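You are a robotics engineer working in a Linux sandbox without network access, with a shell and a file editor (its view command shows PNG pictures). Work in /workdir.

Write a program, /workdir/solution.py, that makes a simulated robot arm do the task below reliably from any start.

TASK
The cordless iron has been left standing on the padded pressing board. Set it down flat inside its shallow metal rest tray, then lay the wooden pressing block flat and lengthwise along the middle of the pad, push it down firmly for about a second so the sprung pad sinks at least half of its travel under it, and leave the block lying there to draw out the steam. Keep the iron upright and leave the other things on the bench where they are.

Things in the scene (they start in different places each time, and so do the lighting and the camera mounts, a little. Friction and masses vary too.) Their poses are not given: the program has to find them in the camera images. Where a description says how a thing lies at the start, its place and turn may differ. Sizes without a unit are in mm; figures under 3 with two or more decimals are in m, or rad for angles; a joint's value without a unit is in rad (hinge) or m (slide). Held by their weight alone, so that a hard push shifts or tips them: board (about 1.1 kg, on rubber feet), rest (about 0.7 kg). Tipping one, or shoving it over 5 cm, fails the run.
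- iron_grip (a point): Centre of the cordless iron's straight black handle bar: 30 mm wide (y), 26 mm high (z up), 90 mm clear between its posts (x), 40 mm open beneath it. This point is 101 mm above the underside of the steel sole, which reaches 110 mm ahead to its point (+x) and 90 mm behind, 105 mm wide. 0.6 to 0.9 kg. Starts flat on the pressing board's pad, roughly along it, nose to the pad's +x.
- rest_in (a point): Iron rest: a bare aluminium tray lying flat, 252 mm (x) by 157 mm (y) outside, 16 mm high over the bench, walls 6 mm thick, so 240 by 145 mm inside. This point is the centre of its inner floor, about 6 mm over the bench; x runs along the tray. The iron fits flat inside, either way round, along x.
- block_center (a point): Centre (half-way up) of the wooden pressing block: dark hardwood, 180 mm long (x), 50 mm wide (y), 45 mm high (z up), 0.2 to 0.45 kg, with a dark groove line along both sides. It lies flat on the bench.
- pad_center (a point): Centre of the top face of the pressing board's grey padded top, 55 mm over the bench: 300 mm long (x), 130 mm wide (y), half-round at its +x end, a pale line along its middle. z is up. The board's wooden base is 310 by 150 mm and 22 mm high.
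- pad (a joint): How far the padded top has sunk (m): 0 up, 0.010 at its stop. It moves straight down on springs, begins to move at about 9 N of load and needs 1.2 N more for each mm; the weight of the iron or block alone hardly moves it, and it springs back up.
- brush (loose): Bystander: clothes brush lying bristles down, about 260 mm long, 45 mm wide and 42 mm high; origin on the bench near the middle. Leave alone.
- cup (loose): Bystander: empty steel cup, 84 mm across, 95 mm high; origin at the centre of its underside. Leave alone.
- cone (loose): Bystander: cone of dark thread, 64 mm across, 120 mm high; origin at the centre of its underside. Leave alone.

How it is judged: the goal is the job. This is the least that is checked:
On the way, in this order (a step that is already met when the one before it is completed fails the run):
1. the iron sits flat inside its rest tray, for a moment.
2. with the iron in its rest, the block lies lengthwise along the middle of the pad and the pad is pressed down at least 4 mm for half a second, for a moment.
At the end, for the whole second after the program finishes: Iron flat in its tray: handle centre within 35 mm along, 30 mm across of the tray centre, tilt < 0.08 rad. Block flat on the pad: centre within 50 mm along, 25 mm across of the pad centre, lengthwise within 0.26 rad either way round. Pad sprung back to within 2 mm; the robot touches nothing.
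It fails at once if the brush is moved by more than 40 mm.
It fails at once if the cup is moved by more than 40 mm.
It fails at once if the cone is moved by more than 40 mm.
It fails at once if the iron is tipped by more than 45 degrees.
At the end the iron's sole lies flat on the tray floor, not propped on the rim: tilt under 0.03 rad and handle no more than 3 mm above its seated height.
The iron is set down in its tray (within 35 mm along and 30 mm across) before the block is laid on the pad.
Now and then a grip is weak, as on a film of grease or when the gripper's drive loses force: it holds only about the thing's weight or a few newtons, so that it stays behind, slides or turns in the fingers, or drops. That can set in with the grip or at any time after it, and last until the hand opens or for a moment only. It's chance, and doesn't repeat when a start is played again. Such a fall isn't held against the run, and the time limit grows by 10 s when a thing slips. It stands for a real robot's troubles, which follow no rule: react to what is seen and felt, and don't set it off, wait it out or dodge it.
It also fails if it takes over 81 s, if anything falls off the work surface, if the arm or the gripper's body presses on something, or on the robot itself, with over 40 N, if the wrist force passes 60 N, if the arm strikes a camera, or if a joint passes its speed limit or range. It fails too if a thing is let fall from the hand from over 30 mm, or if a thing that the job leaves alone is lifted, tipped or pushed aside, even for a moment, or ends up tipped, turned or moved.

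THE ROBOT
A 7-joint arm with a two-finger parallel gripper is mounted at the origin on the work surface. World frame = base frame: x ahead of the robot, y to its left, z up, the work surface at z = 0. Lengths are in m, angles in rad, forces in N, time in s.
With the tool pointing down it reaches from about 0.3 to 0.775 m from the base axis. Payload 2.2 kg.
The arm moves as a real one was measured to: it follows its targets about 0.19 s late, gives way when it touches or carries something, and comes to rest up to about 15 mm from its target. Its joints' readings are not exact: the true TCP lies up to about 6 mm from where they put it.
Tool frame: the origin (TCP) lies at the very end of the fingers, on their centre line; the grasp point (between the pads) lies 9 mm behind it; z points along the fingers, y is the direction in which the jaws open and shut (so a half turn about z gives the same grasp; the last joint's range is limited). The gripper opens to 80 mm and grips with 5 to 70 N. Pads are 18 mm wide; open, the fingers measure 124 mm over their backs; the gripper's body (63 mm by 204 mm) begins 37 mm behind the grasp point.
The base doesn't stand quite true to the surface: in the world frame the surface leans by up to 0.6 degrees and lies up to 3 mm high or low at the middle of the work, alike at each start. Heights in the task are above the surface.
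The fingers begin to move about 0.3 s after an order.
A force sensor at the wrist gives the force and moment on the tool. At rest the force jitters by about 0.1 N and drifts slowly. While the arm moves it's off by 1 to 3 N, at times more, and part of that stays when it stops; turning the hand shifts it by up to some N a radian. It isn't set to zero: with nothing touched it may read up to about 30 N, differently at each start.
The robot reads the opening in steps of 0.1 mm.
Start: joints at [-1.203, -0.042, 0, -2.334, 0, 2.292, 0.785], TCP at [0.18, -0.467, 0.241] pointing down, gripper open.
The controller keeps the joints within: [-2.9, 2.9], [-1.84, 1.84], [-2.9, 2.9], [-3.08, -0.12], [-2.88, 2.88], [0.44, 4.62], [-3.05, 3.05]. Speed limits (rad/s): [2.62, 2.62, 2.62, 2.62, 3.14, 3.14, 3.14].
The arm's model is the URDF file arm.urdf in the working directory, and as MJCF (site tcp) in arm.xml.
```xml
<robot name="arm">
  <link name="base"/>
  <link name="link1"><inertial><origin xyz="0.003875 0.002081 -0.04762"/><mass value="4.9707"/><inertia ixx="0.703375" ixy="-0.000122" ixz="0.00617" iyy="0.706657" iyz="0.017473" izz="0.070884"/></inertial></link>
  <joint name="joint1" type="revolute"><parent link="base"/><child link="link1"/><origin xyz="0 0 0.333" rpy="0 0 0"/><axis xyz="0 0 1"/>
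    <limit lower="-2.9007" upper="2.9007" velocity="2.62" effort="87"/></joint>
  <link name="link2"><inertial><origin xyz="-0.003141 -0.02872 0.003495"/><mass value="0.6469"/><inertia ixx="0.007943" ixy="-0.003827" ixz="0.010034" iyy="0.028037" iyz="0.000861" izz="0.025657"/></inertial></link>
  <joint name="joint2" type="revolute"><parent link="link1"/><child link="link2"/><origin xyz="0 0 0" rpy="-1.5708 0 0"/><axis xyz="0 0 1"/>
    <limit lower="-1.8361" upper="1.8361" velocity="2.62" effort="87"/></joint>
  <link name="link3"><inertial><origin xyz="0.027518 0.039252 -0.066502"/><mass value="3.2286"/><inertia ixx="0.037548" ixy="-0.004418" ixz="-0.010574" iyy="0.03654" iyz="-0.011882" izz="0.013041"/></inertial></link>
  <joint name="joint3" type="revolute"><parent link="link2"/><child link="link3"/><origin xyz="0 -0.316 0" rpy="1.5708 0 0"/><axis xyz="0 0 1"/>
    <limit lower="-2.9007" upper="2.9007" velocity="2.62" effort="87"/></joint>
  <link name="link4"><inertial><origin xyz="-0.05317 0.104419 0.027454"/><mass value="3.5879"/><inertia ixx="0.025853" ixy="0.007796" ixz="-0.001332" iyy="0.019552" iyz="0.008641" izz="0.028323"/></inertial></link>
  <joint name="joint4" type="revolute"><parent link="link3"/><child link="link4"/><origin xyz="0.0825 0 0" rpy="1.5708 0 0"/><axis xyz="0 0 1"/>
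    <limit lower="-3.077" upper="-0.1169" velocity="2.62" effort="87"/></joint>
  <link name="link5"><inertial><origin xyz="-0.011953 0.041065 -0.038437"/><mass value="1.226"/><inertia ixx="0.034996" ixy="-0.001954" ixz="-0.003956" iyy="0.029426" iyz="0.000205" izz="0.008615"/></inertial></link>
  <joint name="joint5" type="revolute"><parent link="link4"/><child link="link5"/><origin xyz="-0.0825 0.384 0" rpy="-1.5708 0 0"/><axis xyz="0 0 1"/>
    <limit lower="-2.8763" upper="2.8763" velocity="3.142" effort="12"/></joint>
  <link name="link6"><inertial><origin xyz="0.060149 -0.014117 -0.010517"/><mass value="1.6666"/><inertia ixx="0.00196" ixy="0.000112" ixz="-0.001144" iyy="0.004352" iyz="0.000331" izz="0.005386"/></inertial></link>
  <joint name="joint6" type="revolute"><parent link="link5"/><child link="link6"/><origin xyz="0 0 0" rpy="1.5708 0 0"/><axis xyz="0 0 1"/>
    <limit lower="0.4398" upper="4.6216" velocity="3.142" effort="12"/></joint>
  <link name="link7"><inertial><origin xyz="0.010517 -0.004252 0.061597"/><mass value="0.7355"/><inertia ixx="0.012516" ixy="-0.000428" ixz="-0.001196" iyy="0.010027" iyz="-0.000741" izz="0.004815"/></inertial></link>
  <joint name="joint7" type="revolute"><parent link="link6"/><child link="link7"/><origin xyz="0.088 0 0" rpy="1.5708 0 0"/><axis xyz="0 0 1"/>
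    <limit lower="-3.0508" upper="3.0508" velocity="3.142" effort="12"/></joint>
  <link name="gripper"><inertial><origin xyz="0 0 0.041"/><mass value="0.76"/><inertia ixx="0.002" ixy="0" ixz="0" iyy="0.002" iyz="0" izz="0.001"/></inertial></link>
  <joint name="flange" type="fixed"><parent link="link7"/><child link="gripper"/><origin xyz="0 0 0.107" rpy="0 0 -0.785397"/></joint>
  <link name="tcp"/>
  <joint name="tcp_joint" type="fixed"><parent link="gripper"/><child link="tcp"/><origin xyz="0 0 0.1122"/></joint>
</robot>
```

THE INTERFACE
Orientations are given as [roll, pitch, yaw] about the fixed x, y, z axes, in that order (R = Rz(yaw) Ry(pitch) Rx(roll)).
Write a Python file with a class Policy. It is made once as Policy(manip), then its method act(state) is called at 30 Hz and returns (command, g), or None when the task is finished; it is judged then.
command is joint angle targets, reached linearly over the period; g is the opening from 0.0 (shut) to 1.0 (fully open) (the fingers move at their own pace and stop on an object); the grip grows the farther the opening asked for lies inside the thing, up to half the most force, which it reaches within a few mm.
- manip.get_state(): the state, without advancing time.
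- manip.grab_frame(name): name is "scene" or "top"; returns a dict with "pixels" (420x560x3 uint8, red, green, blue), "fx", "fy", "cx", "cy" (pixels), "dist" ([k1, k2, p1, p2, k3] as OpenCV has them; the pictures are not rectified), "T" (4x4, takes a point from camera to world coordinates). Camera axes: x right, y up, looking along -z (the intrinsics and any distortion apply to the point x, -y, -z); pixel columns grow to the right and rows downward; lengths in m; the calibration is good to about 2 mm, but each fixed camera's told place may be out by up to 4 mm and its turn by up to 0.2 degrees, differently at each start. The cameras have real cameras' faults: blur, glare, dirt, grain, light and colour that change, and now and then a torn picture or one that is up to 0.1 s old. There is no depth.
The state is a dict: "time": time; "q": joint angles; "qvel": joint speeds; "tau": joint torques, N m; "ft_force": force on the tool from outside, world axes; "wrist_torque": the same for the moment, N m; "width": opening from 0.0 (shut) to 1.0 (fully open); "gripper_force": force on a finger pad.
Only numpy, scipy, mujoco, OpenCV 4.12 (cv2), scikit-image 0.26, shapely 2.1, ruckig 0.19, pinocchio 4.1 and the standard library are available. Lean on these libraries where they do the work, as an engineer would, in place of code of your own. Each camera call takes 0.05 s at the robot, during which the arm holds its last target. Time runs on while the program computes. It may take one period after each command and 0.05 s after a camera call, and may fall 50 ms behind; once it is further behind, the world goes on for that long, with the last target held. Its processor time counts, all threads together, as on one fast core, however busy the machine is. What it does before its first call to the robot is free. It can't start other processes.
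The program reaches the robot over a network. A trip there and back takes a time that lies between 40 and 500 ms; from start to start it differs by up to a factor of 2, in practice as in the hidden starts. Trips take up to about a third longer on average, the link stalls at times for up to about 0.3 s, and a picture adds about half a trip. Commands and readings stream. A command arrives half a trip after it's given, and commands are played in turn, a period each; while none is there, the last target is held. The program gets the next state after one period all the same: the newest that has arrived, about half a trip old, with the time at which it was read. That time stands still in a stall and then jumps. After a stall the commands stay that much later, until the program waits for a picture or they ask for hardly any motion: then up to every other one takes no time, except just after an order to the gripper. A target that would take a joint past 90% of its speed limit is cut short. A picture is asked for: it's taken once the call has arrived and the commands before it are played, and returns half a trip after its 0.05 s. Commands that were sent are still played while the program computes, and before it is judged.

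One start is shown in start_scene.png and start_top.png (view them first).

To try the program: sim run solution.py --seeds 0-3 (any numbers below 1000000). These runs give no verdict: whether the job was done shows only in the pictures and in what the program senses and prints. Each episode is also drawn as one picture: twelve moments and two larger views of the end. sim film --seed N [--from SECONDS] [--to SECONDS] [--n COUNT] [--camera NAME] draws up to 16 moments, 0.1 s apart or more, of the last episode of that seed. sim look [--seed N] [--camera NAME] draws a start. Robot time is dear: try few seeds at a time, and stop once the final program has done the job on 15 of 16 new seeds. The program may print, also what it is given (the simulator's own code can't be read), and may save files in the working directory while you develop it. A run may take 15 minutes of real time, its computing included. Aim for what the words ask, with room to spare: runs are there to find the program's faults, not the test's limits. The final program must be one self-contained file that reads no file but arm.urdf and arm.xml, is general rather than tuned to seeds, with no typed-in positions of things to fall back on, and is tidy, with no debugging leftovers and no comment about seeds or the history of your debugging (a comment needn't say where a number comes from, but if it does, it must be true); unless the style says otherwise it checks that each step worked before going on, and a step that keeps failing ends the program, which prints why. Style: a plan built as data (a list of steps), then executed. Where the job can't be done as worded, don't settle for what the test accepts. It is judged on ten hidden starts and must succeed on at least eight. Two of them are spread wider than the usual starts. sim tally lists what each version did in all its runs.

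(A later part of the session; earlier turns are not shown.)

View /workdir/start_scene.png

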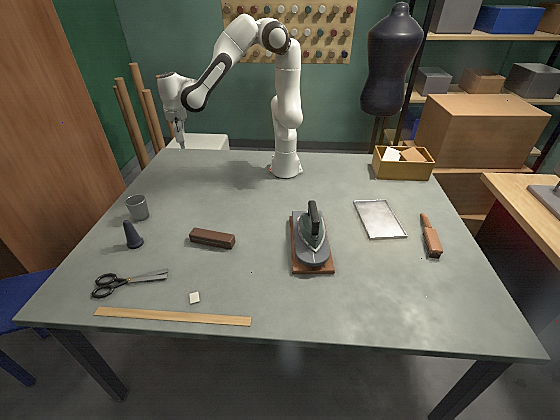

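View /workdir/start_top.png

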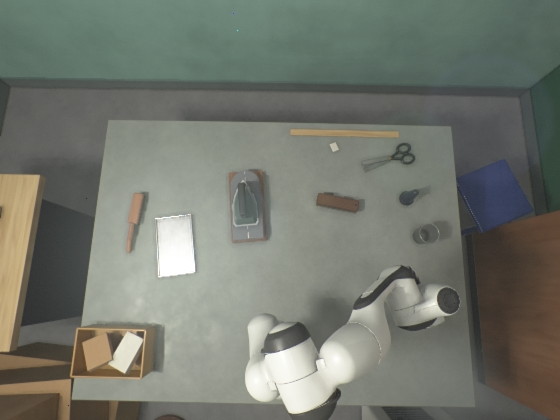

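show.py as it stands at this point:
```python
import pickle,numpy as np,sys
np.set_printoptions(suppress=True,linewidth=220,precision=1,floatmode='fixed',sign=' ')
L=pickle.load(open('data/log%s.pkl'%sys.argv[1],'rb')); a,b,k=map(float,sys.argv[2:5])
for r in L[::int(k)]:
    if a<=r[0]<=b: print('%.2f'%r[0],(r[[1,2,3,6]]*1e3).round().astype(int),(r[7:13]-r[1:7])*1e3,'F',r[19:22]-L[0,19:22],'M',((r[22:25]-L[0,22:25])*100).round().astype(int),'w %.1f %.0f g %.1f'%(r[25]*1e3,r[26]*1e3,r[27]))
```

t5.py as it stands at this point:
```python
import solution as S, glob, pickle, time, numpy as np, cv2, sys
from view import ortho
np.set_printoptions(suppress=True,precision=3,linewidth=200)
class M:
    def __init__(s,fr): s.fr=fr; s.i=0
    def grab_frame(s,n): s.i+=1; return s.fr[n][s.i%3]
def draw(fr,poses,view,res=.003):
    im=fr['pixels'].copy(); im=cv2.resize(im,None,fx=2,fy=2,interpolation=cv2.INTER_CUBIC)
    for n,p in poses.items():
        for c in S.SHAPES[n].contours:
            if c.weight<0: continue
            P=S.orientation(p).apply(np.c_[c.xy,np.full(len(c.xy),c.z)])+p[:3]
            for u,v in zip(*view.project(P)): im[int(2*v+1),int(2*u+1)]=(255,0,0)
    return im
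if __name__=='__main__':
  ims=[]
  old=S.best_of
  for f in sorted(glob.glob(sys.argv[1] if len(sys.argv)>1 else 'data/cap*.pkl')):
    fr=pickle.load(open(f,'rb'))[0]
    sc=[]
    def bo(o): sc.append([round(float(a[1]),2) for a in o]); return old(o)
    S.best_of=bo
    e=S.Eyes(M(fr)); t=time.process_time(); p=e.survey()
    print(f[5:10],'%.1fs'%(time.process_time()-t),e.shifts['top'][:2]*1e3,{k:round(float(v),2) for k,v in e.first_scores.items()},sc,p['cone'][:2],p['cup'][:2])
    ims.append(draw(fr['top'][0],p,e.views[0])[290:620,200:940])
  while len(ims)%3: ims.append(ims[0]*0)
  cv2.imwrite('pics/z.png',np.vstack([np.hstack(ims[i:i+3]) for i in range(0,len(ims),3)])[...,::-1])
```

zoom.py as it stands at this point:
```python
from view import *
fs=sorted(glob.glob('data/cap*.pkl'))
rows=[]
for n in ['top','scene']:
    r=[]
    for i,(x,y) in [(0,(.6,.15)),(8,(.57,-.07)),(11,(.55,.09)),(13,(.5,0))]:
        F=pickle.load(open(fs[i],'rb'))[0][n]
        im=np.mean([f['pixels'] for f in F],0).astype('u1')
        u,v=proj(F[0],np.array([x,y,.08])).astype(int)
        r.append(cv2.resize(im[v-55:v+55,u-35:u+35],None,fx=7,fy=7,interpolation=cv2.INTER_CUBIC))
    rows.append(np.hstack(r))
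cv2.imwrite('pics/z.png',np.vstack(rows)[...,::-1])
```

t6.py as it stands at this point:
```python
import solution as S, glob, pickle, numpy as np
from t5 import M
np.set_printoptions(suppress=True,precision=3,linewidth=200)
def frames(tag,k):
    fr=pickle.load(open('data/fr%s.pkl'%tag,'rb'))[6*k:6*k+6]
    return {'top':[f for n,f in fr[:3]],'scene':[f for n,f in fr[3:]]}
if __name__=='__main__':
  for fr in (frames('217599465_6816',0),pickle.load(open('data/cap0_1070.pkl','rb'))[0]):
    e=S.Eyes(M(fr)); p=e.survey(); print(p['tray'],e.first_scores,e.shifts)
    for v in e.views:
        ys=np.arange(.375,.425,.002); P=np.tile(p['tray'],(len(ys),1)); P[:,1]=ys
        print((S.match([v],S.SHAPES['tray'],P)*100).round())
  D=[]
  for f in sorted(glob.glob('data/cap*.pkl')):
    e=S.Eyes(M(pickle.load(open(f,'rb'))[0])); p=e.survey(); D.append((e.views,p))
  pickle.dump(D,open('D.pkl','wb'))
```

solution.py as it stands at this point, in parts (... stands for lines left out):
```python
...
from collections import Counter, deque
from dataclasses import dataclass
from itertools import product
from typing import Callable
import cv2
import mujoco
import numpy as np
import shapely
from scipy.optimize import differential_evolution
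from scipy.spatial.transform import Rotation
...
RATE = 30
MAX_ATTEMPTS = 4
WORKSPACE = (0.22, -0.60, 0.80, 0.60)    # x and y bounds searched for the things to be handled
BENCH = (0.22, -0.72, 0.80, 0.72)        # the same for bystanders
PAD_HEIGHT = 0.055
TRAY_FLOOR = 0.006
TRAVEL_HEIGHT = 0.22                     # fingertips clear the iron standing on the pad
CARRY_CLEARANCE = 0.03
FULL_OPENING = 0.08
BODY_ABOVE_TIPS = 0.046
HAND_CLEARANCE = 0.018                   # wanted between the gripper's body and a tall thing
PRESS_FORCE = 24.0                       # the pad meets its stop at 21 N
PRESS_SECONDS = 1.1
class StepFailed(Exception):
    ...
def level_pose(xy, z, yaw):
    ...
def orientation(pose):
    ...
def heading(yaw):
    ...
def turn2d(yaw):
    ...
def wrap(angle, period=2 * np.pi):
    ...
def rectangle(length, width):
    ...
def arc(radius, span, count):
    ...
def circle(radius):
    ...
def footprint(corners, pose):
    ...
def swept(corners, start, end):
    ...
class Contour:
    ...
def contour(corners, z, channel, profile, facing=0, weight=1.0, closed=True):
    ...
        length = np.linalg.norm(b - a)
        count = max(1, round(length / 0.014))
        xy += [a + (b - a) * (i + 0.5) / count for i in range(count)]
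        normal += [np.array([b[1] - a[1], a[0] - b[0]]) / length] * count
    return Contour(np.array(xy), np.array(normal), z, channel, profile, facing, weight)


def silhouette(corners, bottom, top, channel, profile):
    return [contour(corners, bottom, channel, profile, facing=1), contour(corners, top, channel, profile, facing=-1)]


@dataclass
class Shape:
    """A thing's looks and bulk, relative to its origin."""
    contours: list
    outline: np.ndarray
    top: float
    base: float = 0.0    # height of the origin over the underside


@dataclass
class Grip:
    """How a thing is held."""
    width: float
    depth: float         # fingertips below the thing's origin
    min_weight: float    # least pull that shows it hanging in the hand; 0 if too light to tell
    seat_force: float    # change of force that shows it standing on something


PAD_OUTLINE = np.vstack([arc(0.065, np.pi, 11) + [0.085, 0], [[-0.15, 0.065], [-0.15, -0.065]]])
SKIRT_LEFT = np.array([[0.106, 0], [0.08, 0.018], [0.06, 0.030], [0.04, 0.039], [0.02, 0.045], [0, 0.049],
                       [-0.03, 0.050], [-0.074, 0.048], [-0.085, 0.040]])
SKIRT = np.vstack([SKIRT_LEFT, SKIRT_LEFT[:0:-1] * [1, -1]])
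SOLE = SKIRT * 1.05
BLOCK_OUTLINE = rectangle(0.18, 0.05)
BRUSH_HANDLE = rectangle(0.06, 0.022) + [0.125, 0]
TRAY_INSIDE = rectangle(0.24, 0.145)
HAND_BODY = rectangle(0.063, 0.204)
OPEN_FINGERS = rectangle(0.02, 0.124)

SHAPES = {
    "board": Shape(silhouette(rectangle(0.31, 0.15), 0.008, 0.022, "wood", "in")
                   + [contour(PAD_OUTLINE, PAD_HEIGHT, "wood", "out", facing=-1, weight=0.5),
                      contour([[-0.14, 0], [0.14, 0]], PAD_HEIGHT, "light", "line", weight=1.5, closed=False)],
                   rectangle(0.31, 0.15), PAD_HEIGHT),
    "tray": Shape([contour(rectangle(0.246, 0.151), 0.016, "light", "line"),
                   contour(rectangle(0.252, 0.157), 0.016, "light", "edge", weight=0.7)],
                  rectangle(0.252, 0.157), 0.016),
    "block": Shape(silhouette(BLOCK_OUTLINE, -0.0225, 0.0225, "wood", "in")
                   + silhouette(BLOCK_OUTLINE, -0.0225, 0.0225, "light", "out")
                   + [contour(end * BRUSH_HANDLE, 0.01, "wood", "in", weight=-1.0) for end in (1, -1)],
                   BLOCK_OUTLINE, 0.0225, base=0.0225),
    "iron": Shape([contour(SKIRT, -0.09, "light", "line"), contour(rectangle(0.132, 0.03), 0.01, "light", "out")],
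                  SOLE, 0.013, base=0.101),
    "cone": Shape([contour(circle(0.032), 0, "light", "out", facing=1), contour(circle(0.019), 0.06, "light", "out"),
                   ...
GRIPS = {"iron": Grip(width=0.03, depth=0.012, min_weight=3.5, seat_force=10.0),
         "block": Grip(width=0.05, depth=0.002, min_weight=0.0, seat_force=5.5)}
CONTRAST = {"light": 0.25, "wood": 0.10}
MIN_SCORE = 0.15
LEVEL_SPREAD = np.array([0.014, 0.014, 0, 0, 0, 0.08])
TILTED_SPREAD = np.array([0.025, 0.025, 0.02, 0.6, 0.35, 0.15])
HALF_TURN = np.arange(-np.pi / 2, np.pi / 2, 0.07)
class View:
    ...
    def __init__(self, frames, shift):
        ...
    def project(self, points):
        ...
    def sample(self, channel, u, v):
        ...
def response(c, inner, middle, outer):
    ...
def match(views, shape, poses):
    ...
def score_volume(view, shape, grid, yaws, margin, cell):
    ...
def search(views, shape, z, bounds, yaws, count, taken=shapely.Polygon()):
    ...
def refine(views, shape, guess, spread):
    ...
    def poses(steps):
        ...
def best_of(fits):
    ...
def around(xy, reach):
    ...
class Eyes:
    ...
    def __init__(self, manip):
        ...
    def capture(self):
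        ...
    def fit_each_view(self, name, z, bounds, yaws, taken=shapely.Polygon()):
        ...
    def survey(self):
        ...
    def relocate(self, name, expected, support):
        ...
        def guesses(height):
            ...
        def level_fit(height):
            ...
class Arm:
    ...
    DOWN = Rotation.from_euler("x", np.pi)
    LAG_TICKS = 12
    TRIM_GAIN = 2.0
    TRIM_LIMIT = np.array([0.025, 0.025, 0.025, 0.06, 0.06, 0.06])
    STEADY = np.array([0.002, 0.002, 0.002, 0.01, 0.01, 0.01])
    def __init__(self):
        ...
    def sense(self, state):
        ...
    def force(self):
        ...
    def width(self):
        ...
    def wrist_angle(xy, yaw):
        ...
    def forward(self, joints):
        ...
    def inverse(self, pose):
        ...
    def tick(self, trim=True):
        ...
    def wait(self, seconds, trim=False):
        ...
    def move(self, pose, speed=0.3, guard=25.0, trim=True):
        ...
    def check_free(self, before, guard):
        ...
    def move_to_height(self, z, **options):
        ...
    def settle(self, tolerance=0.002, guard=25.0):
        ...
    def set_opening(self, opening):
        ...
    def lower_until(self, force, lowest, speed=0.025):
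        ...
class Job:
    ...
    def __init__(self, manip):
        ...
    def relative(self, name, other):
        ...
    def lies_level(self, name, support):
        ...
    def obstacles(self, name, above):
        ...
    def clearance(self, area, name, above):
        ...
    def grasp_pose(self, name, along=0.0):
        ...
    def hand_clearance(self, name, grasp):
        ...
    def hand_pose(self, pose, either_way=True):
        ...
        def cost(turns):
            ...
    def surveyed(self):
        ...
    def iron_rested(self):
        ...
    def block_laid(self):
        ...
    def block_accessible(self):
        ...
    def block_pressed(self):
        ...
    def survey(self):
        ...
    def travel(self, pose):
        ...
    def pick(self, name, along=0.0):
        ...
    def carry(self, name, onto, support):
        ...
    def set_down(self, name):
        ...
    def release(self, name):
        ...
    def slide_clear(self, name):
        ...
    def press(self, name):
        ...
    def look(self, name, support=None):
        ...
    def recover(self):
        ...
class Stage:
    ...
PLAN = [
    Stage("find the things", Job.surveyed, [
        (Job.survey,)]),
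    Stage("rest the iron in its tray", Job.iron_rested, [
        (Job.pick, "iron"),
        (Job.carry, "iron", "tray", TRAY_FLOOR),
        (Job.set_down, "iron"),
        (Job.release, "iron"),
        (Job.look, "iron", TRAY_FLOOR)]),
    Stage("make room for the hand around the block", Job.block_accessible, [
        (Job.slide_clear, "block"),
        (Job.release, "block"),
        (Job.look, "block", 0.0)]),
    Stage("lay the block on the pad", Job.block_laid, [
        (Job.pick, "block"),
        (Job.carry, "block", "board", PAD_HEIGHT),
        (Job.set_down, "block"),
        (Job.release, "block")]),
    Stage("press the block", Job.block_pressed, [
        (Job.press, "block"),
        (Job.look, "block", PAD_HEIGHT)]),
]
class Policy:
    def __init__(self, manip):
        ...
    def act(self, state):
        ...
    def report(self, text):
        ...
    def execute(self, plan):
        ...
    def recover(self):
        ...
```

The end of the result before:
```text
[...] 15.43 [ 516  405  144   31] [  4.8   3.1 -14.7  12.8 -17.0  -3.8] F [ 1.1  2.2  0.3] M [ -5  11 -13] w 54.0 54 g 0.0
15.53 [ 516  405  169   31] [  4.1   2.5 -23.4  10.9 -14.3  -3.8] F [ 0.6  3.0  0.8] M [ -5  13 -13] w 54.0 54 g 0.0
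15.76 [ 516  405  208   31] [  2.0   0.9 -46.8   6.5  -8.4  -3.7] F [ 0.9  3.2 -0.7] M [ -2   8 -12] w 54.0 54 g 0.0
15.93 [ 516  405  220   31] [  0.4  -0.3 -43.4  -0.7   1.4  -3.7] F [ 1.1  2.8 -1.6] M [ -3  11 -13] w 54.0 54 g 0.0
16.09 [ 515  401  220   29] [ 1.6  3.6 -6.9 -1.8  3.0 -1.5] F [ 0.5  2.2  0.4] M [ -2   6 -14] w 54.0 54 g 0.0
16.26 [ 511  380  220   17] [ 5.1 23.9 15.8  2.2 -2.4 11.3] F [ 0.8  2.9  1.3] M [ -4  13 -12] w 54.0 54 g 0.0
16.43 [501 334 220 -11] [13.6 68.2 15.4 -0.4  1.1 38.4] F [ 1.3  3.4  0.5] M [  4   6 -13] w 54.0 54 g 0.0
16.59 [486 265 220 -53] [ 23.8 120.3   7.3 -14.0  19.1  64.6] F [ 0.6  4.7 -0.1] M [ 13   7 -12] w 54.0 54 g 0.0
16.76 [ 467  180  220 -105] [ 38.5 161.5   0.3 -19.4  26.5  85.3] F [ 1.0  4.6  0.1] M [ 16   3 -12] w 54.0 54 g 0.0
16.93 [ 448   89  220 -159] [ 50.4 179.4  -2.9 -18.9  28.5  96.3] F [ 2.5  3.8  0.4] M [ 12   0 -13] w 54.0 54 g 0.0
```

```bash
cd /workdir; python3 show.py 217599465_6816 41 45.5 3; echo; python3 show.py 217599465_6816 52 70 6
python3 - <<'E'
s=open('solution.py').read()
a=s.index('    "tray": Shape('); b=s.index('    "block": Shape(')
s=s[:a]+'''    "tray": Shape([contour(rectangle(0.246, 0.151), 0.016, "light", "line"),
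                   contour(rectangle(0.252, 0.157), 0.016, "light", "edge", weight=0.7)]
                  + silhouette(rectangle(0.284, 0.185), 0, 0.016, "light", "edge", weight=-0.4)
                  + silhouette(rectangle(0.208, 0.117), 0.016, TRAY_FLOOR, "light", "edge", weight=-0.4),
                  rectangle(0.252, 0.157), 0.016),
'''+s[b:]
s=s.replace('''def silhouette(corners, bottom, top, channel, profile):
    return [contour(corners, bottom, channel, profile, facing=1), contour(corners, top, channel, profile, facing=-1)]''','''def silhouette(corners, near_z, far_z, channel, profile, weight=1.0):
    """An outline seen at one height on the camera's side and at another on the far side."""
    return [contour(corners, z, channel, profile, facing, weight) for z, facing in ((near_z, 1), (far_z, -1))]''')
a=s.index('    "iron": Shape('); b=s.index('    "cone": Shape(')
s=s[:a]+'''    "iron": Shape([contour(SKIRT, -0.09, "light", "line", facing=1),
                   contour(SKIRT * [0.92, 0.9], -0.089, "light", "out", facing=1),
                   contour(SKIRT * [0.86, 0.78], -0.056, "light", "out", facing=-1)]
                  + silhouette(rectangle(0.132, 0.03), 0.002, 0.009, "light", "out", weight=1.3),
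                  SOLE, 0.013, base=0.101),
'''+s[b:]
open('solution.py','w').write(s)
E
cat > t8.py <<'E'
import solution as S, glob, pickle, numpy as np, time
from t5 import M
from t6 import frames
for f in sorted(glob.glob('data/cap*.pkl')):
    e=S.Eyes(M(pickle.load(open(f,'rb'))[0])); p=e.survey()
    out=[]
    for n in ('tray','iron','block','board'):
        per=[S.refine([v],S.SHAPES[n],p[n],S.LEVEL_SPREAD)[0] for v in e.views]; out.append(((per[0]-per[1])[[0,1,5]]*1e3).round())
    g=np.mgrid[-.03:.031:.002,-.03:.031:.002].reshape(2,-1).T; P=np.tile(p['tray'],(len(g),1)); P[:,:2]+=g; sc=S.match(e.views,S.SHAPES['tray'],P)
    print(f[5:10],p['tray'][[0,1,5]],p['iron'][[0,1,5]],'tray %.2f 2nd %.2f iron %.2f'%(sc.max(),sc[np.abs(g).max(1)>.009].max(),e.first_scores['iron']),*out)
for tag,ks in (('217599465_6816',(1,2,3)),('217599399_6817',(1,2,6))):
    e=S.Eyes(M(frames(tag,0))); p=e.survey()
    for k in ks:
        e.manip=M(frames(tag,k)); sc=[]; old=S.best_of
        def bo(o): sc.append([round(float(a[1]),2) for a in o]); return old(o)
        S.best_of=bo; t=time.process_time()
        q=e.relocate('iron',p['tray'],None); S.best_of=old
        print(q,q-p['tray'],sc,e.first_scores['iron'],time.process_time()-t)
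E
OMP_NUM_THREADS=1 python3 t8.py
```

```text
41.00 [ 526  388  113   67] [-0.7 -1.0 26.2 -3.9  0.0 -0.2] F [ 1.3  3.0  0.5] M [ -2   7 -14] w 80.0 80 g 0.0
41.11 [ 526  388  104   67] [-2.2 -2.1 32.4 -5.6  2.7 -0.3] F [ 1.1  2.9  0.6] M [ -1   8 -16] w 80.0 80 g 0.0
41.20 [ 526  388   98   67] [-3.7 -3.2 35.2 -5.7  3.0 -0.2] F [ 1.0  2.6  0.7] M [ -5   9 -14] w 80.0 80 g 0.0
41.30 [ 526  388   96   67] [-5.1 -4.2 32.3 -5.5  2.6 -0.2] F [ 1.1  2.9  1.0] M [ -5  11 -13] w 80.0 80 g 0.0
41.40 [ 526  388   95   67] [-5.8 -4.7 24.7 -5.3  2.4 -0.2] F [ 0.3  2.7  0.9] M [ -5  10 -14] w 80.0 80 g 0.0
41.50 [ 526  388   95   67] [-5.9 -4.8 16.0 -5.3  2.4 -0.1] F [ 1.3  2.5  0.1] M [ -3   8 -13] w 80.0 80 g 0.0
41.60 [ 526  388   95   67] [-6.0 -4.9  8.9 -5.4  2.5 -0.1] F [ 1.0  2.5 -0.3] M [ -3   9 -14] w 80.0 80 g 0.0
41.71 [ 526  388   95   67] [-6.1 -5.0  4.8 -5.4  2.5 -0.0] F [ 0.7  2.9 -0.2] M [ -2   9 -12] w 80.0 80 g 0.0
41.81 [ 526  388   95   67] [-5.9 -4.8  4.2 -5.0  1.9 -0.0] F [ 0.6  2.6  0.2] M [ -5  12 -13] w 80.0 80 g 0.0
41.90 [ 526  388   95   67] [-5.0 -4.2  5.1 -3.8 -0.1 -0.0] F [ 0.8  2.7  0.3] M [ -4  10 -15] w 80.0 80 g 0.0
42.01 [ 526  388   95   67] [-3.7 -3.2  6.1 -2.1 -2.7 -0.0] F [ 0.9  3.0  0.5] M [ -4   9 -13] w 80.0 80 g 0.0
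42.11 [ 526  388   95   67] [-2.6 -2.4  6.1 -1.2 -4.0 -0.0] F [ 0.7  2.7  0.4] M [ -2  10 -11] w 80.0 80 g 0.0
42.20 [ 526  388   95   67] [-1.7 -1.7  5.3 -0.9 -4.6 -0.0] F [ 0.7  2.6  0.5] M [ -6   8 -14] w 80.0 80 g 0.0
42.30 [ 526  388   95   67] [-0.7 -1.0  4.0 -0.9 -4.7 -0.0] F [ 1.1  2.6  0.4] M [ -3  10 -13] w 80.0 80 g 0.0
42.40 [ 526  388   95   67] [ 0.1 -0.4  2.6 -1.0 -4.4  0.0] F [ 0.7  2.6  0.4] M [ -3   9 -13] w 80.0 80 g 0.0
42.50 [ 526  388   95   67] [ 0.8  0.1  1.2 -1.3 -4.0  0.0] F [ 1.0  2.6  0.2] M [ -4  10 -12] w 80.0 80 g 0.0
42.61 [ 526  388   95   67] [ 1.4  0.5 -0.2 -1.6 -3.6  0.0] F [ 0.7  2.8  0.3] M [ -3  10 -11] w 80.0 0 g 0.0
42.70 [ 526  388   95   67] [ 1.7  0.8 -1.1 -1.9 -3.2  0.0] F [ 0.9  2.9  0.0] M [ -4   9 -14] w 80.0 0 g 0.0
42.80 [ 526  388   95   67] [ 1.8  0.9 -1.7 -2.1 -2.8  0.0] F [ 0.8  2.5  0.0] M [ -3   9 -15] w 80.0 0 g 0.0
42.89 [ 526  388   95   67] [ 1.9  1.0 -2.0 -2.2 -2.6  0.0] F [ 0.5  2.7 -0.0] M [ -4   9 -13] w 80.0 0 g 0.0
43.00 [ 526  388   95   67] [ 1.9  1.0 -2.1 -2.2 -2.6  0.0] F [ 0.7  2.5  0.0] M [ -3  11 -15] w 80.0 0 g 0.0
43.10 [ 526  388   95   67] [ 2.0  1.0 -2.0 -2.2 -2.7  0.0] F [ 0.6  2.7  0.1] M [ -2  10 -14] w 78.4 0 g 0.0
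43.21 [ 526  388   95   67] [ 2.0  1.0 -2.0 -2.1 -2.8  0.0] F [ 0.6  2.8  0.1] M [ -4   9 -14] w 69.3 0 g 0.0
43.30 [ 526  388   95   67] [ 2.2  1.4 -1.9 -1.6 -3.4  0.1] F [ 0.0  4.7  0.1] M [ 35  25 -14] w 60.3 0 g 0.9
43.40 [ 526  388   95   67] [ 2.5  1.6 -1.9 -1.3 -3.8  0.1] F [ 0.2  4.3 -0.0] M [ 32  17 -14] w 50.4 0 g 0.8
43.50 [ 526  388   95   67] [ 2.6  1.7 -1.8 -1.2 -4.0  0.1] F [ 0.6  4.3 -0.1] M [ 29  14 -15] w 40.5 0 g 0.8
43.61 [ 526  388   95   67] [ 2.7  1.8 -1.8 -1.1 -4.2  0.1] F [ 1.0  1.1  2.4] M [-47  -4 -16] w 29.7 0 g 8.5
43.70 [ 526  388   95   67] [ 2.8  1.7 -1.8 -1.1 -4.2 -0.0] F [ 0.9  2.9  0.3] M [-11   9 -14] w 29.6 0 g 35.0
43.79 [ 526  388   99   67] [ 2.8  1.7 -5.9 -1.1 -4.2 -0.0] F [ 1.0  3.3  0.1] M [ -4   9 -22] w 29.6 0 g 29.4
43.91 [ 526  388  115   67] [  2.8   1.7 -21.8  -1.1  -4.2  -0.0] F [ 1.0  3.3 -0.0] M [ -2   5 -20] w 29.7 0 g 19.7
44.00 [ 526  388  131   67] [  2.9   1.8 -37.6  -1.0  -4.3  -0.0] F [-0.2  2.3 -0.9] M [-22  30 -18] w 29.7 0 g 19.6
44.11 [ 526  388  135   67] [  3.8   2.0 -40.1   0.5  -6.7  -0.6] F [ 0.4  1.3 -2.5] M [-44  15 -16] w 29.7 0 g 19.6
44.20 [ 526  388  135   67] [  5.6   2.2 -33.3   2.4  -9.8  -2.0] F [ 1.0  1.4 -2.3] M [-49   9 -13] w 29.7 0 g 19.6
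44.30 [ 526  388  135   67] [  7.1   2.2 -22.0   4.3 -12.8  -3.3] F [ 0.7  1.5 -1.0] M [-38  11 -11] w 29.6 0 g 19.6
44.40 [ 526  388  135   67] [  7.9   2.2 -12.8   6.0 -15.5  -4.1] F [ 0.5  2.6  0.7] M [-11  13 -13] w 21.3 0 g 0.0
44.50 [ 534  391  124   63] [ 0.3  0.2  3.0  1.1 -1.7 -0.0] F [ 1.1  2.9  0.7] M [ -4  10 -15] w 4.0 35 g 0.0
44.60 [ 534  391  124   63] [ 0.2  0.2  4.2  0.9 -1.3 -0.0] F [ 1.2  2.8  0.6] M [  0   8 -15] w 0.5 35 g 0.0
44.71 [ 534  391  124   63] [-0.3 -0.2  2.2 -0.8  1.2  0.0] F [ 0.6  2.8 -0.3] M [ -4  13 -13] w 0.5 35 g 0.0
44.80 [ 534  391  127   63] [-0.8 -0.6 -2.9 -2.5  3.9  0.0] F [ 1.0  2.8  0.1] M [ -3  12 -14] w 0.6 35 g 0.0
44.91 [ 534  391  142   63] [ -1.2  -0.9 -19.0  -3.7   5.7   0.1] F [ 0.9  2.6  0.1] M [ -4  11 -14] w 8.1 35 g 0.0
45.00 [ 534  391  168   63] [ -1.1  -0.8 -44.5  -3.6   5.7   0.1] F [ 1.0  2.6 -0.0] M [ -4  10 -15] w 16.9 35 g 0.0
45.10 [ 534  391  195   63] [  0.2   0.2 -69.4  -1.1   1.7   0.0] F [ 0.2  2.5 -1.2] M [ -6  14 -14] w 26.7 35 g 0.0
45.20 [ 534  391  214   63] [  3.1   2.3 -77.9   4.1  -6.3  -0.1] F [ 0.8  3.3 -1.8] M [ -4  11 -14] w 33.5 35 g 0.0
45.30 [ 534  391  220   63] [  5.3   3.9 -62.7   6.0  -9.4  -0.3] F [ 1.3  3.3 -1.6] M [ -5  12 -15] w 34.5 35 g 0.0
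45.40 [ 534  391  220   63] [  6.6   5.0 -35.3   8.0 -12.4  -0.3] F [ 0.9  2.6  1.3] M [ -3  10 -14] w 34.6 35 g 0.0
45.50 [ 533  387  220   60] [  6.7   7.9 -12.3  10.3 -16.0   2.0] F [ 0.5  2.6  2.2] M [ -4  12 -13] w 34.6 35 g 0.0

52.17 [ 483 -318   34  330] [-3.1  2.1 28.3  3.9  2.4  1.0] F [ 0.4  3.3  0.8] M [ -8  12 -15] w 80.0 80 g 0.0
52.38 [ 483 -318   22  330] [-5.5  3.5 29.5  6.8  4.9  1.0] F [ 1.0  3.6  0.7] M [ -9  11 -14] w 80.0 80 g 0.0
52.58 [ 483 -318   20  330] [-6.8  4.2 15.0  4.4  3.7  1.0] F [ 0.4  2.5  0.5] M [-21   7 -14] w 80.0 80 g 0.3
52.78 [ 483 -318   20  330] [-5.9  3.6  7.2  4.9  4.4  1.1] F [ 0.3  3.4 -0.1] M [ -5  12 -14] w 80.0 80 g 0.0
52.98 [ 483 -318   20  330] [-2.7  1.6  7.6  1.1  1.4  1.2] F [ 0.6  3.4  0.6] M [ -8  12 -13] w 80.0 80 g 0.0
53.17 [ 483 -318   20  330] [-0.7  0.3  6.6 -0.4  0.3  1.3] F [ 0.6  3.4  0.5] M [ -7  10 -15] w 80.0 80 g 0.0
53.38 [ 483 -318   20  330] [ 0.0 -0.2  3.3  0.4  1.0  1.3] F [ 0.2  3.2  0.5] M [ -9  10 -15] w 80.0 80 g 0.0
53.58 [ 483 -318   20  330] [ 0.3 -0.4  0.3  0.5  1.2  1.3] F [ 0.4  3.3  0.3] M [ -6   9 -15] w 80.0 0 g 0.0
53.78 [ 483 -318   20  330] [ 0.4 -0.5 -0.8  0.5  1.2  1.3] F [ 0.4  3.3  0.3] M [ -5  12 -13] w 80.0 0 g 0.0
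53.98 [ 483 -318   20  330] [ 0.6 -0.6 -0.7  0.2  1.0  1.4] F [ 0.3  3.3  0.3] M [ -7  11 -14] w 70.0 0 g 0.0
54.17 [ 483 -318   20  330] [ 1.1 -0.8 -0.7 -0.6  0.3  1.4] F [ 0.6  2.8  0.1] M [-18   8 -14] w 50.4 0 g 0.3
54.38 [ 483 -318   21  330] [ 1.1 -0.8 -1.3 -0.6  0.3  1.4] F [ 0.1  3.6  0.4] M [-10  14 -15] w 49.6 0 g 34.9
54.58 [ 483 -318   42  330] [  1.1  -0.8 -22.5  -0.6   0.3   1.4] F [ 0.1  3.4  0.4] M [ -9  15 -17] w 49.6 0 g 34.9
54.77 [ 483 -318   84  330] [  1.9  -1.3 -62.6  -2.7  -1.3   1.4] F [ 0.3  3.5 -4.4] M [ -2  15 -14] w 49.6 0 g 34.9
54.98 [ 483 -318  105  330] [  7.0  -4.5 -60.5 -10.6  -8.2   1.5] F [ 0.4  3.1 -4.6] M [ -5  12 -12] w 49.6 0 g 34.9
55.17 [ 483 -318  105  330] [ 10.7  -6.6 -21.3 -13.2 -11.6   1.6] F [ 0.6  2.7 -1.8] M [ -7   7 -13] w 49.6 0 g 34.9
55.38 [ 483 -318  105  330] [  6.4  -3.7  -8.7 -10.9 -10.3   1.5] F [ 0.7  3.3 -2.2] M [ -6   9 -13] w 49.6 0 g 34.9
55.57 [ 483 -318  105  330] [  0.3   0.3 -13.4  -0.0  -1.9   1.4] F [ 0.5  3.7 -3.4] M [ -4  15 -14] w 49.6 0 g 34.9
55.77 [ 483 -318  105  330] [ -1.1   1.3 -12.7   3.1   0.4   1.4] F [ 0.6  3.3 -3.2] M [ -7   8 -14] w 49.6 0 g 34.9
55.98 [ 483 -318  105  330] [-0.8  1.1 -6.5  2.6 -0.2  1.4] F [ 0.8  3.4 -3.4] M [ -8   8 -15] w 49.6 0 g 34.9
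56.17 [ 483 -318  105  330] [-0.4  0.8 -0.7  1.4 -1.3  1.4] F [ 0.4  3.4 -3.1] M [ -8   9 -14] w 49.6 0 g 34.9
56.38 [ 484 -316  105  330] [-0.7 -1.6  1.6  0.8 -1.8  1.9] F [ 0.5  3.4 -3.0] M [ -9  10 -14] w 49.6 0 g 34.9
56.58 [ 487 -302  105  327] [ -4.0 -15.4   1.6   1.2  -1.7   5.2] F [ 0.6  2.9 -3.2] M [-10  11 -14] w 49.6 0 g 34.9
56.77 [ 494 -270  105  320] [ -9.8 -40.2   0.4   4.6   0.6  15.0] F [ 0.6  2.3 -2.8] M [-19  13 -15] w 49.6 0 g 34.9
56.98 [ 506 -221  105  309] [-15.0 -64.8  -0.7  12.0   6.2  18.7] F [ 0.3  1.8 -3.1] M [-21  10 -14] w 49.6 0 g 34.9
57.17 [ 520 -158  105  296] [-18.7 -83.1  -0.2  19.4  14.2  22.5] F [ 0.2  3.1 -3.6] M [-20   8 -13] w 49.6 0 g 34.9
57.38 [536 -87 105 280] [-20.6 -93.0   1.1  16.0  15.7  26.0] F [ 0.5  3.1 -3.0] M [-17   6 -13] w 49.6 0 g 34.9
57.58 [553 -16 105 265] [-22.0 -92.7   1.8   6.4  13.8  28.1] F [ 0.8  3.2 -3.4] M [ -9   5 -14] w 49.6 0 g 34.9
57.77 [ 567   47  105  252] [-25.1 -82.2   2.6  -2.4   9.8  27.6] F [ 1.3  4.1 -3.5] M [ -2   6 -16] w 49.6 0 g 34.9
57.98 [ 579   96  105  241] [-27.4 -64.2   6.9  -9.1  -4.5  24.7] F [-0.2  4.2 -2.9] M [  5  12 -15] w 49.6 0 g 34.9
58.18 [ 586  128  105  234] [-22.6 -39.9   7.5 -10.4 -22.7  19.7] F [-0.3  3.9 -3.2] M [  7  10 -15] w 49.6 0 g 34.9
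58.38 [ 589  142  105  231] [-17.6 -19.3   3.0  -9.0 -20.4  15.5] F [ 0.7  4.0 -3.0] M [  6  11 -15] w 49.6 0 g 34.9
58.58 [ 590  144  105  231] [-11.9  -2.6  -1.5  -8.5 -10.8  11.1] F [ 1.4  3.4 -3.2] M [  4   8 -16] w 49.6 0 g 34.9
58.77 [ 590  144  106  231] [-8.8  1.2 -3.2 -8.7 -3.9  5.8] F [ 1.1  2.8 -3.2] M [ -7   5 -14] w 49.6 0 g 34.9
58.98 [ 590  144  106  231] [-6.7  1.6 -2.3 -8.8 -0.0  3.5] F [ 0.4  3.2 -3.4] M [ -2   8 -13] w 49.6 0 g 34.9
59.17 [ 590  144  106  231] [-3.6  2.0 -0.5 -9.3  0.5  2.8] F [ 0.8  3.2 -3.1] M [ -1   7 -15] w 49.6 0 g 34.9
59.38 [ 590  144  104  231] [ -1.0   1.3   1.9 -10.1   0.2   1.0] F [ 0.6  3.2 -2.9] M [ -4   6 -15] w 49.6 0 g 34.9
59.58 [ 590  144   99  231] [ 0.4  0.3  6.4 -9.8  0.4 -1.7] F [ 1.0  3.2 -3.0] M [ -3   6 -14] w 49.6 0 g 34.9
59.77 [ 590  144   94  231] [-0.3 -0.4  7.7 -7.3  5.9 -6.4] F [ 0.6  3.0 -3.1] M [ -4   6 -16] w 49.6 0 g 34.9
59.98 [ 590  144   89  231] [ -1.6  -0.5   7.7  -4.7  13.6 -10.0] F [ 0.9  2.9 -3.3] M [ -3   3 -13] w 49.6 0 g 34.9
60.17 [ 590  144   84  231] [ -2.5  -0.6   8.2  -3.1  20.1 -12.4] F [ 0.3  2.8 -3.2] M [ -4   3 -16] w 49.6 0 g 34.9
60.38 [ 590  144   79  231] [ -2.2  -0.3   8.8  -1.4  18.3 -10.6] F [ 0.8  2.8 -3.1] M [ -3   3 -14] w 49.6 0 g 34.9
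60.58 [ 590  144   74  231] [-0.9  0.2  8.8  0.3 11.1 -6.0] F [ 0.6  2.8 -3.4] M [ -7   3 -14] w 49.6 0 g 34.9
60.77 [ 590  144   69  231] [ 0.0  0.4  8.7  1.2  5.0 -2.1] F [-0.4  2.9 -1.7] M [ -7   6 -13] w 49.6 0 g 34.9
60.98 [ 590  144   64  231] [ 1.9  0.8 12.9  1.3 -4.2 -0.0] F [-0.1  3.1 -0.2] M [-10   8 -15] w 49.6 0 g 34.9
61.18 [ 590  144   77  231] [ 2.4  0.9  0.0  1.3 -6.7  0.3] F [-1.2  2.8  3.9] M [-23  38 -17] w 49.6 74 g 34.9
61.38 [ 590  144   77  231] [ 3.0  1.0  0.3  1.3 -8.7  0.3] F [ 0.7  3.1 -3.0] M [ -3   4 -14] w 49.6 74 g 34.9
61.58 [ 590  144   77  231] [ 3.1  1.0  0.4  1.3 -9.0  0.7] F [ 0.3  2.8  0.1] M [ -6  16 -15] w 51.6 74 g 0.0
61.78 [ 590  144   77  231] [  5.4   1.5   2.2   1.3 -13.8   0.6] F [ 0.8  2.9  0.5] M [ -6  12 -16] w 70.0 74 g 0.0
61.98 [ 590  144   88  231] [  5.7   1.6  -9.0   1.3 -14.4   0.6] F [ 0.6  3.1  0.4] M [ -5  11 -13] w 73.9 74 g 0.0
62.17 [ 590  144  120  231] [  6.4   1.7 -39.3   1.3 -17.0   0.6] F [ 0.5  3.0 -0.8] M [ -6  16 -13] w 74.0 74 g 0.0
62.38 [ 590  144  123  231] [  8.3   2.0 -20.7   1.5 -20.0   0.3] F [ 1.2  3.1 -0.5] M [ -6  13 -13] w 74.0 74 g 0.0
62.58 [ 590  144  122  231] [  8.2   1.9   3.8   1.6 -19.6   0.2] F [ 0.8  2.9  1.3] M [ -5  12 -15] w 74.0 74 g 0.0
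62.77 [ 590  144  122  231] [  4.9   1.1   3.7   1.5 -11.3   0.2] F [ 1.1  3.3 -0.2] M [ -7  12 -14] w 74.0 74 g 0.0
62.98 [ 590  144  122  231] [ 0.7  0.1 -0.1  1.5 -1.9  0.2] F [ 0.8  3.0  0.1] M [ -8  11 -15] w 74.0 0 g 0.0
63.17 [ 590  144  122  231] [-0.7 -0.2 -1.3  1.4  1.2  0.2] F [ 0.9  3.2  0.0] M [ -5  12 -14] w 74.0 0 g 0.0
63.38 [ 590  144  122  231] [-0.8 -0.3 -1.4  1.4  1.4  0.2] F [ 0.9  3.0  0.2] M [ -6  11 -13] w 70.0 0 g 0.0
63.58 [ 590  144  122  231] [-0.8 -0.3 -1.4  1.4  1.4  0.2] F [ 0.8  3.1  0.1] M [ -6  12 -15] w 51.0 0 g 0.0
63.77 [ 590  144  122  231] [-0.8 -0.3 -1.4  1.4  1.4  0.2] F [ 0.9  3.1  0.1] M [ -6  10 -14] w 31.1 0 g 0.0
63.98 [ 590  144  122  231] [-0.8 -0.3 -1.4  1.4  1.4  0.2] F [ 0.8  3.1  0.2] M [ -6  10 -13] w 11.3 0 g 0.0
64.17 [ 590  144  119  231] [-0.8 -0.3  1.1  1.4  1.4  0.2] F [ 0.7  3.0  0.1] M [ -4   9 -16] w 0.5 0 g 0.0
64.38 [ 590  144  114  231] [-1.1 -0.3  5.9  1.4  2.0  0.2] F [ 0.8  3.2  0.4] M [ -6   8 -16] w 0.5 0 g 0.0
64.58 [ 590  144  109  231] [-3.1 -0.8  9.1  1.4  6.6  0.2] F [ 0.7  3.0  0.2] M [ -5   9 -13] w 0.5 0 g 0.0
64.78 [ 590  144  104  231] [-4.7 -1.2 11.5  1.3 11.6  0.2] F [ 0.8  2.9  0.5] M [ -5   9 -14] w 0.5 0 g 0.0
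64.97 [ 590  144   99  231] [-6.3 -1.6 12.0  1.3 18.9  0.2] F [ 0.9  3.3  0.3] M [ -5  10 -13] w 0.5 0 g 0.0
65.17 [ 590  144   94  231] [-5.8 -1.5 12.1  1.3 16.7  0.2] F [ 0.9  3.2  0.4] M [ -5   7 -13] w 0.5 0 g 0.0
65.38 [ 590  144   89  231] [-4.4 -1.2 11.7  1.3  9.7  0.2] F [ 0.8  3.0  0.0] M [ -5   9 -15] w 0.5 0 g 0.0
65.58 [ 590  144   84  231] [-3.1 -0.9 15.6  1.3  4.2  0.2] F [-1.3  2.6  4.2] M [-20  49 -16] w 0.5 0 g 2.1
65.78 [ 590  144   79  231] [-2.1 -0.6 20.2  1.3 -0.3  0.2] F [-1.8  2.6  6.5] M [-22  60 -16] w 0.5 0 g 3.0
65.97 [ 590  144   74  231] [-1.7 -0.5 23.4  1.3 -2.4  0.2] F [-2.2  2.1  8.3] M [-26  71 -16] w 0.5 0 g 4.1
66.17 [ 590  144   69  231] [-1.3 -0.4 26.7  1.3 -4.5  0.1] F [-2.8  2.3 10.3] M [-30  82 -17] w 0.5 0 g 5.0
66.38 [ 590  144   65  231] [-1.0 -0.4 30.1  1.3 -6.5  0.1] F [-3.2  2.1 12.3] M [-32  90 -16] w 0.5 0 g 6.0
66.58 [ 590  144   60  231] [-0.6 -0.3 32.9  1.3 -8.5  0.1] F [-3.6  2.2 14.4] M [-35 100 -15] w 0.5 0 g 6.9
66.78 [ 590  144   56  231] [ -0.3  -0.2  35.1   1.3 -10.4   0.1] F [-4.1  2.4 15.9] M [-39 109 -16] w 0.5 0 g 7.8
66.97 [ 590  144   53  231] [ -0.0  -0.1  37.0   1.3 -12.1   0.1] F [-4.8  1.8 17.3] M [-42 118 -16] w 0.5 0 g 8.5
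67.18 [ 590  144   51  231] [  0.3  -0.0  39.0   1.4 -13.9   0.1] F [-4.9  1.9 19.4] M [-47 127 -18] w 0.5 0 g 9.5
67.38 [ 590  144   49  231] [  0.7   0.0  40.8   1.4 -15.5   0.1] F [-5.3  1.5 20.6] M [-50 133 -17] w 0.5 0 g 10.1
67.57 [ 590  144   47  231] [  0.9   0.1  42.1   1.4 -16.7   0.1] F [-5.6  1.6 21.5] M [-51 137 -17] w 0.5 0 g 10.6
67.78 [ 590  144   46  231] [  1.1   0.1  43.1   1.4 -17.6   0.1] F [-5.9  1.5 22.2] M [-52 142 -16] w 0.5 0 g 11.0
67.97 [ 590  144   46  231] [  1.3   0.2  43.8   1.4 -18.3   0.1] F [-5.9  1.5 22.8] M [-53 144 -17] w 0.5 0 g 11.2
68.17 [ 590  144   45  231] [  1.4   0.2  44.3   1.4 -18.8   0.1] F [-5.9  1.7 23.1] M [-53 147 -17] w 0.5 0 g 11.4
68.38 [ 590  144   46  231] [  1.4   0.2  43.4   1.4 -19.2   0.1] F [-6.0  1.6 23.4] M [-54 149 -15] w 0.5 0 g 11.6
68.58 [ 590  144   53  231] [  1.5   0.2  36.2   1.4 -19.3   0.1] F [-6.1  1.6 23.3] M [-53 150 -15] w 0.5 0 g 11.5
68.78 [ 590  144   68  231] [  1.6   0.3  21.7   1.4 -19.6   0.1] F [-5.1  1.8 19.0] M [-48 126 -15] w 0.5 0 g 9.4
68.97 [ 590  144   86  231] [  2.8   0.5   4.4   1.4 -22.2   0.1] F [-4.2  1.8 16.0] M [-42 113 -16] w 0.5 0 g 8.0
69.17 [ 590  144  103  231] [  5.6   1.2  -6.0   1.5 -31.5   0.1] F [-2.2  2.4  9.1] M [-28  73 -15] w 0.5 0 g 4.4
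69.38 [ 590  144  112  231] [  5.6   1.2 -11.2   1.5 -28.8   0.1] F [ 0.4  2.7  0.4] M [ -7  12 -14] w 0.5 0 g 0.0
69.58 [ 590  144  115  231] [  6.0   1.3 -10.5   1.5 -25.0   0.1] F [ 0.4  2.8 -0.0] M [ -7  15 -15] w 0.5 0 g 0.0
69.78 [ 590  144  126  231] [  6.6   1.5 -15.2   1.5 -25.9   0.2] F [ 0.5  3.4  0.5] M [ -6  14 -14] w 0.5 0 g 0.0
69.97 [ 590  144  177  231] [  5.3   1.2 -62.9   1.5 -18.6   0.2] F [ 0.5  3.4 -0.5] M [ -5  13 -13] w 0.5 0 g 0.0
cap0_ [0.528 0.405 0.032] [0.567 0.137 0.203] tray 0.28 2nd 0.18 iron 0.46 [3. 2. 2.] [ -2.  -1. -10.] [-1. -2.  1.] [  2.   0. -11.]
cap10 [0.494 0.282 0.034] [ 0.591 -0.074 -0.22 ] tray 0.20 2nd 0.13 iron 0.43 [3. 1. 8.] [-3. -2. 12.] [-2. -1. 22.] [ 7.  0. -3.]
cap11 [ 0.55   0.33  -0.127] [ 0.503 -0.115 -0.122] tray 0.17 2nd 0.11 iron 0.48 [5. 1. 4.] [-2.  0. 12.] [ 0.  0. -6.] [ -0.   6. -41.]
cap12 [0.523 0.444 0.012] [ 0.483 -0.07  -0.279] tray 0.26 2nd 0.20 iron 0.41 [ 3.  1. -0.] [ -3.  -0. -44.] [-0. -2.  9.] [0. 0. 0.]
cap13 [0.432 0.48  0.254] [ 0.442  0.103 -0.207] tray 0.22 2nd 0.09 iron 0.44 [ 1.  3. 13.] [-3. -1. 16.] [ 2. -4. 23.] [-2.  1. -7.]
Traceback (most recent call last):
  File "/workdir/t8.py", line 5, in <module>
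    e=S.Eyes(M(pickle.load(open(f,'rb'))[0])); p=e.survey()
                                                 ~~~~~~~~^^
  File "/workdir/solution.py", line 338, in survey
    pairs[name] = self.fit_each_view(name, 0, WORKSPACE, HALF_TURN, taken)
                  ~~~~~~~~~~~~~~~~~~^^^^^^^^^^^^^^^^^^^^^^^^^^^^^^^^^^^^^^
  File "/workdir/solution.py", line 327, in fit_each_view
    raise StepFailed(f"the {name} is not to be seen")
solution.StepFailed: the tray is not to be seen
```

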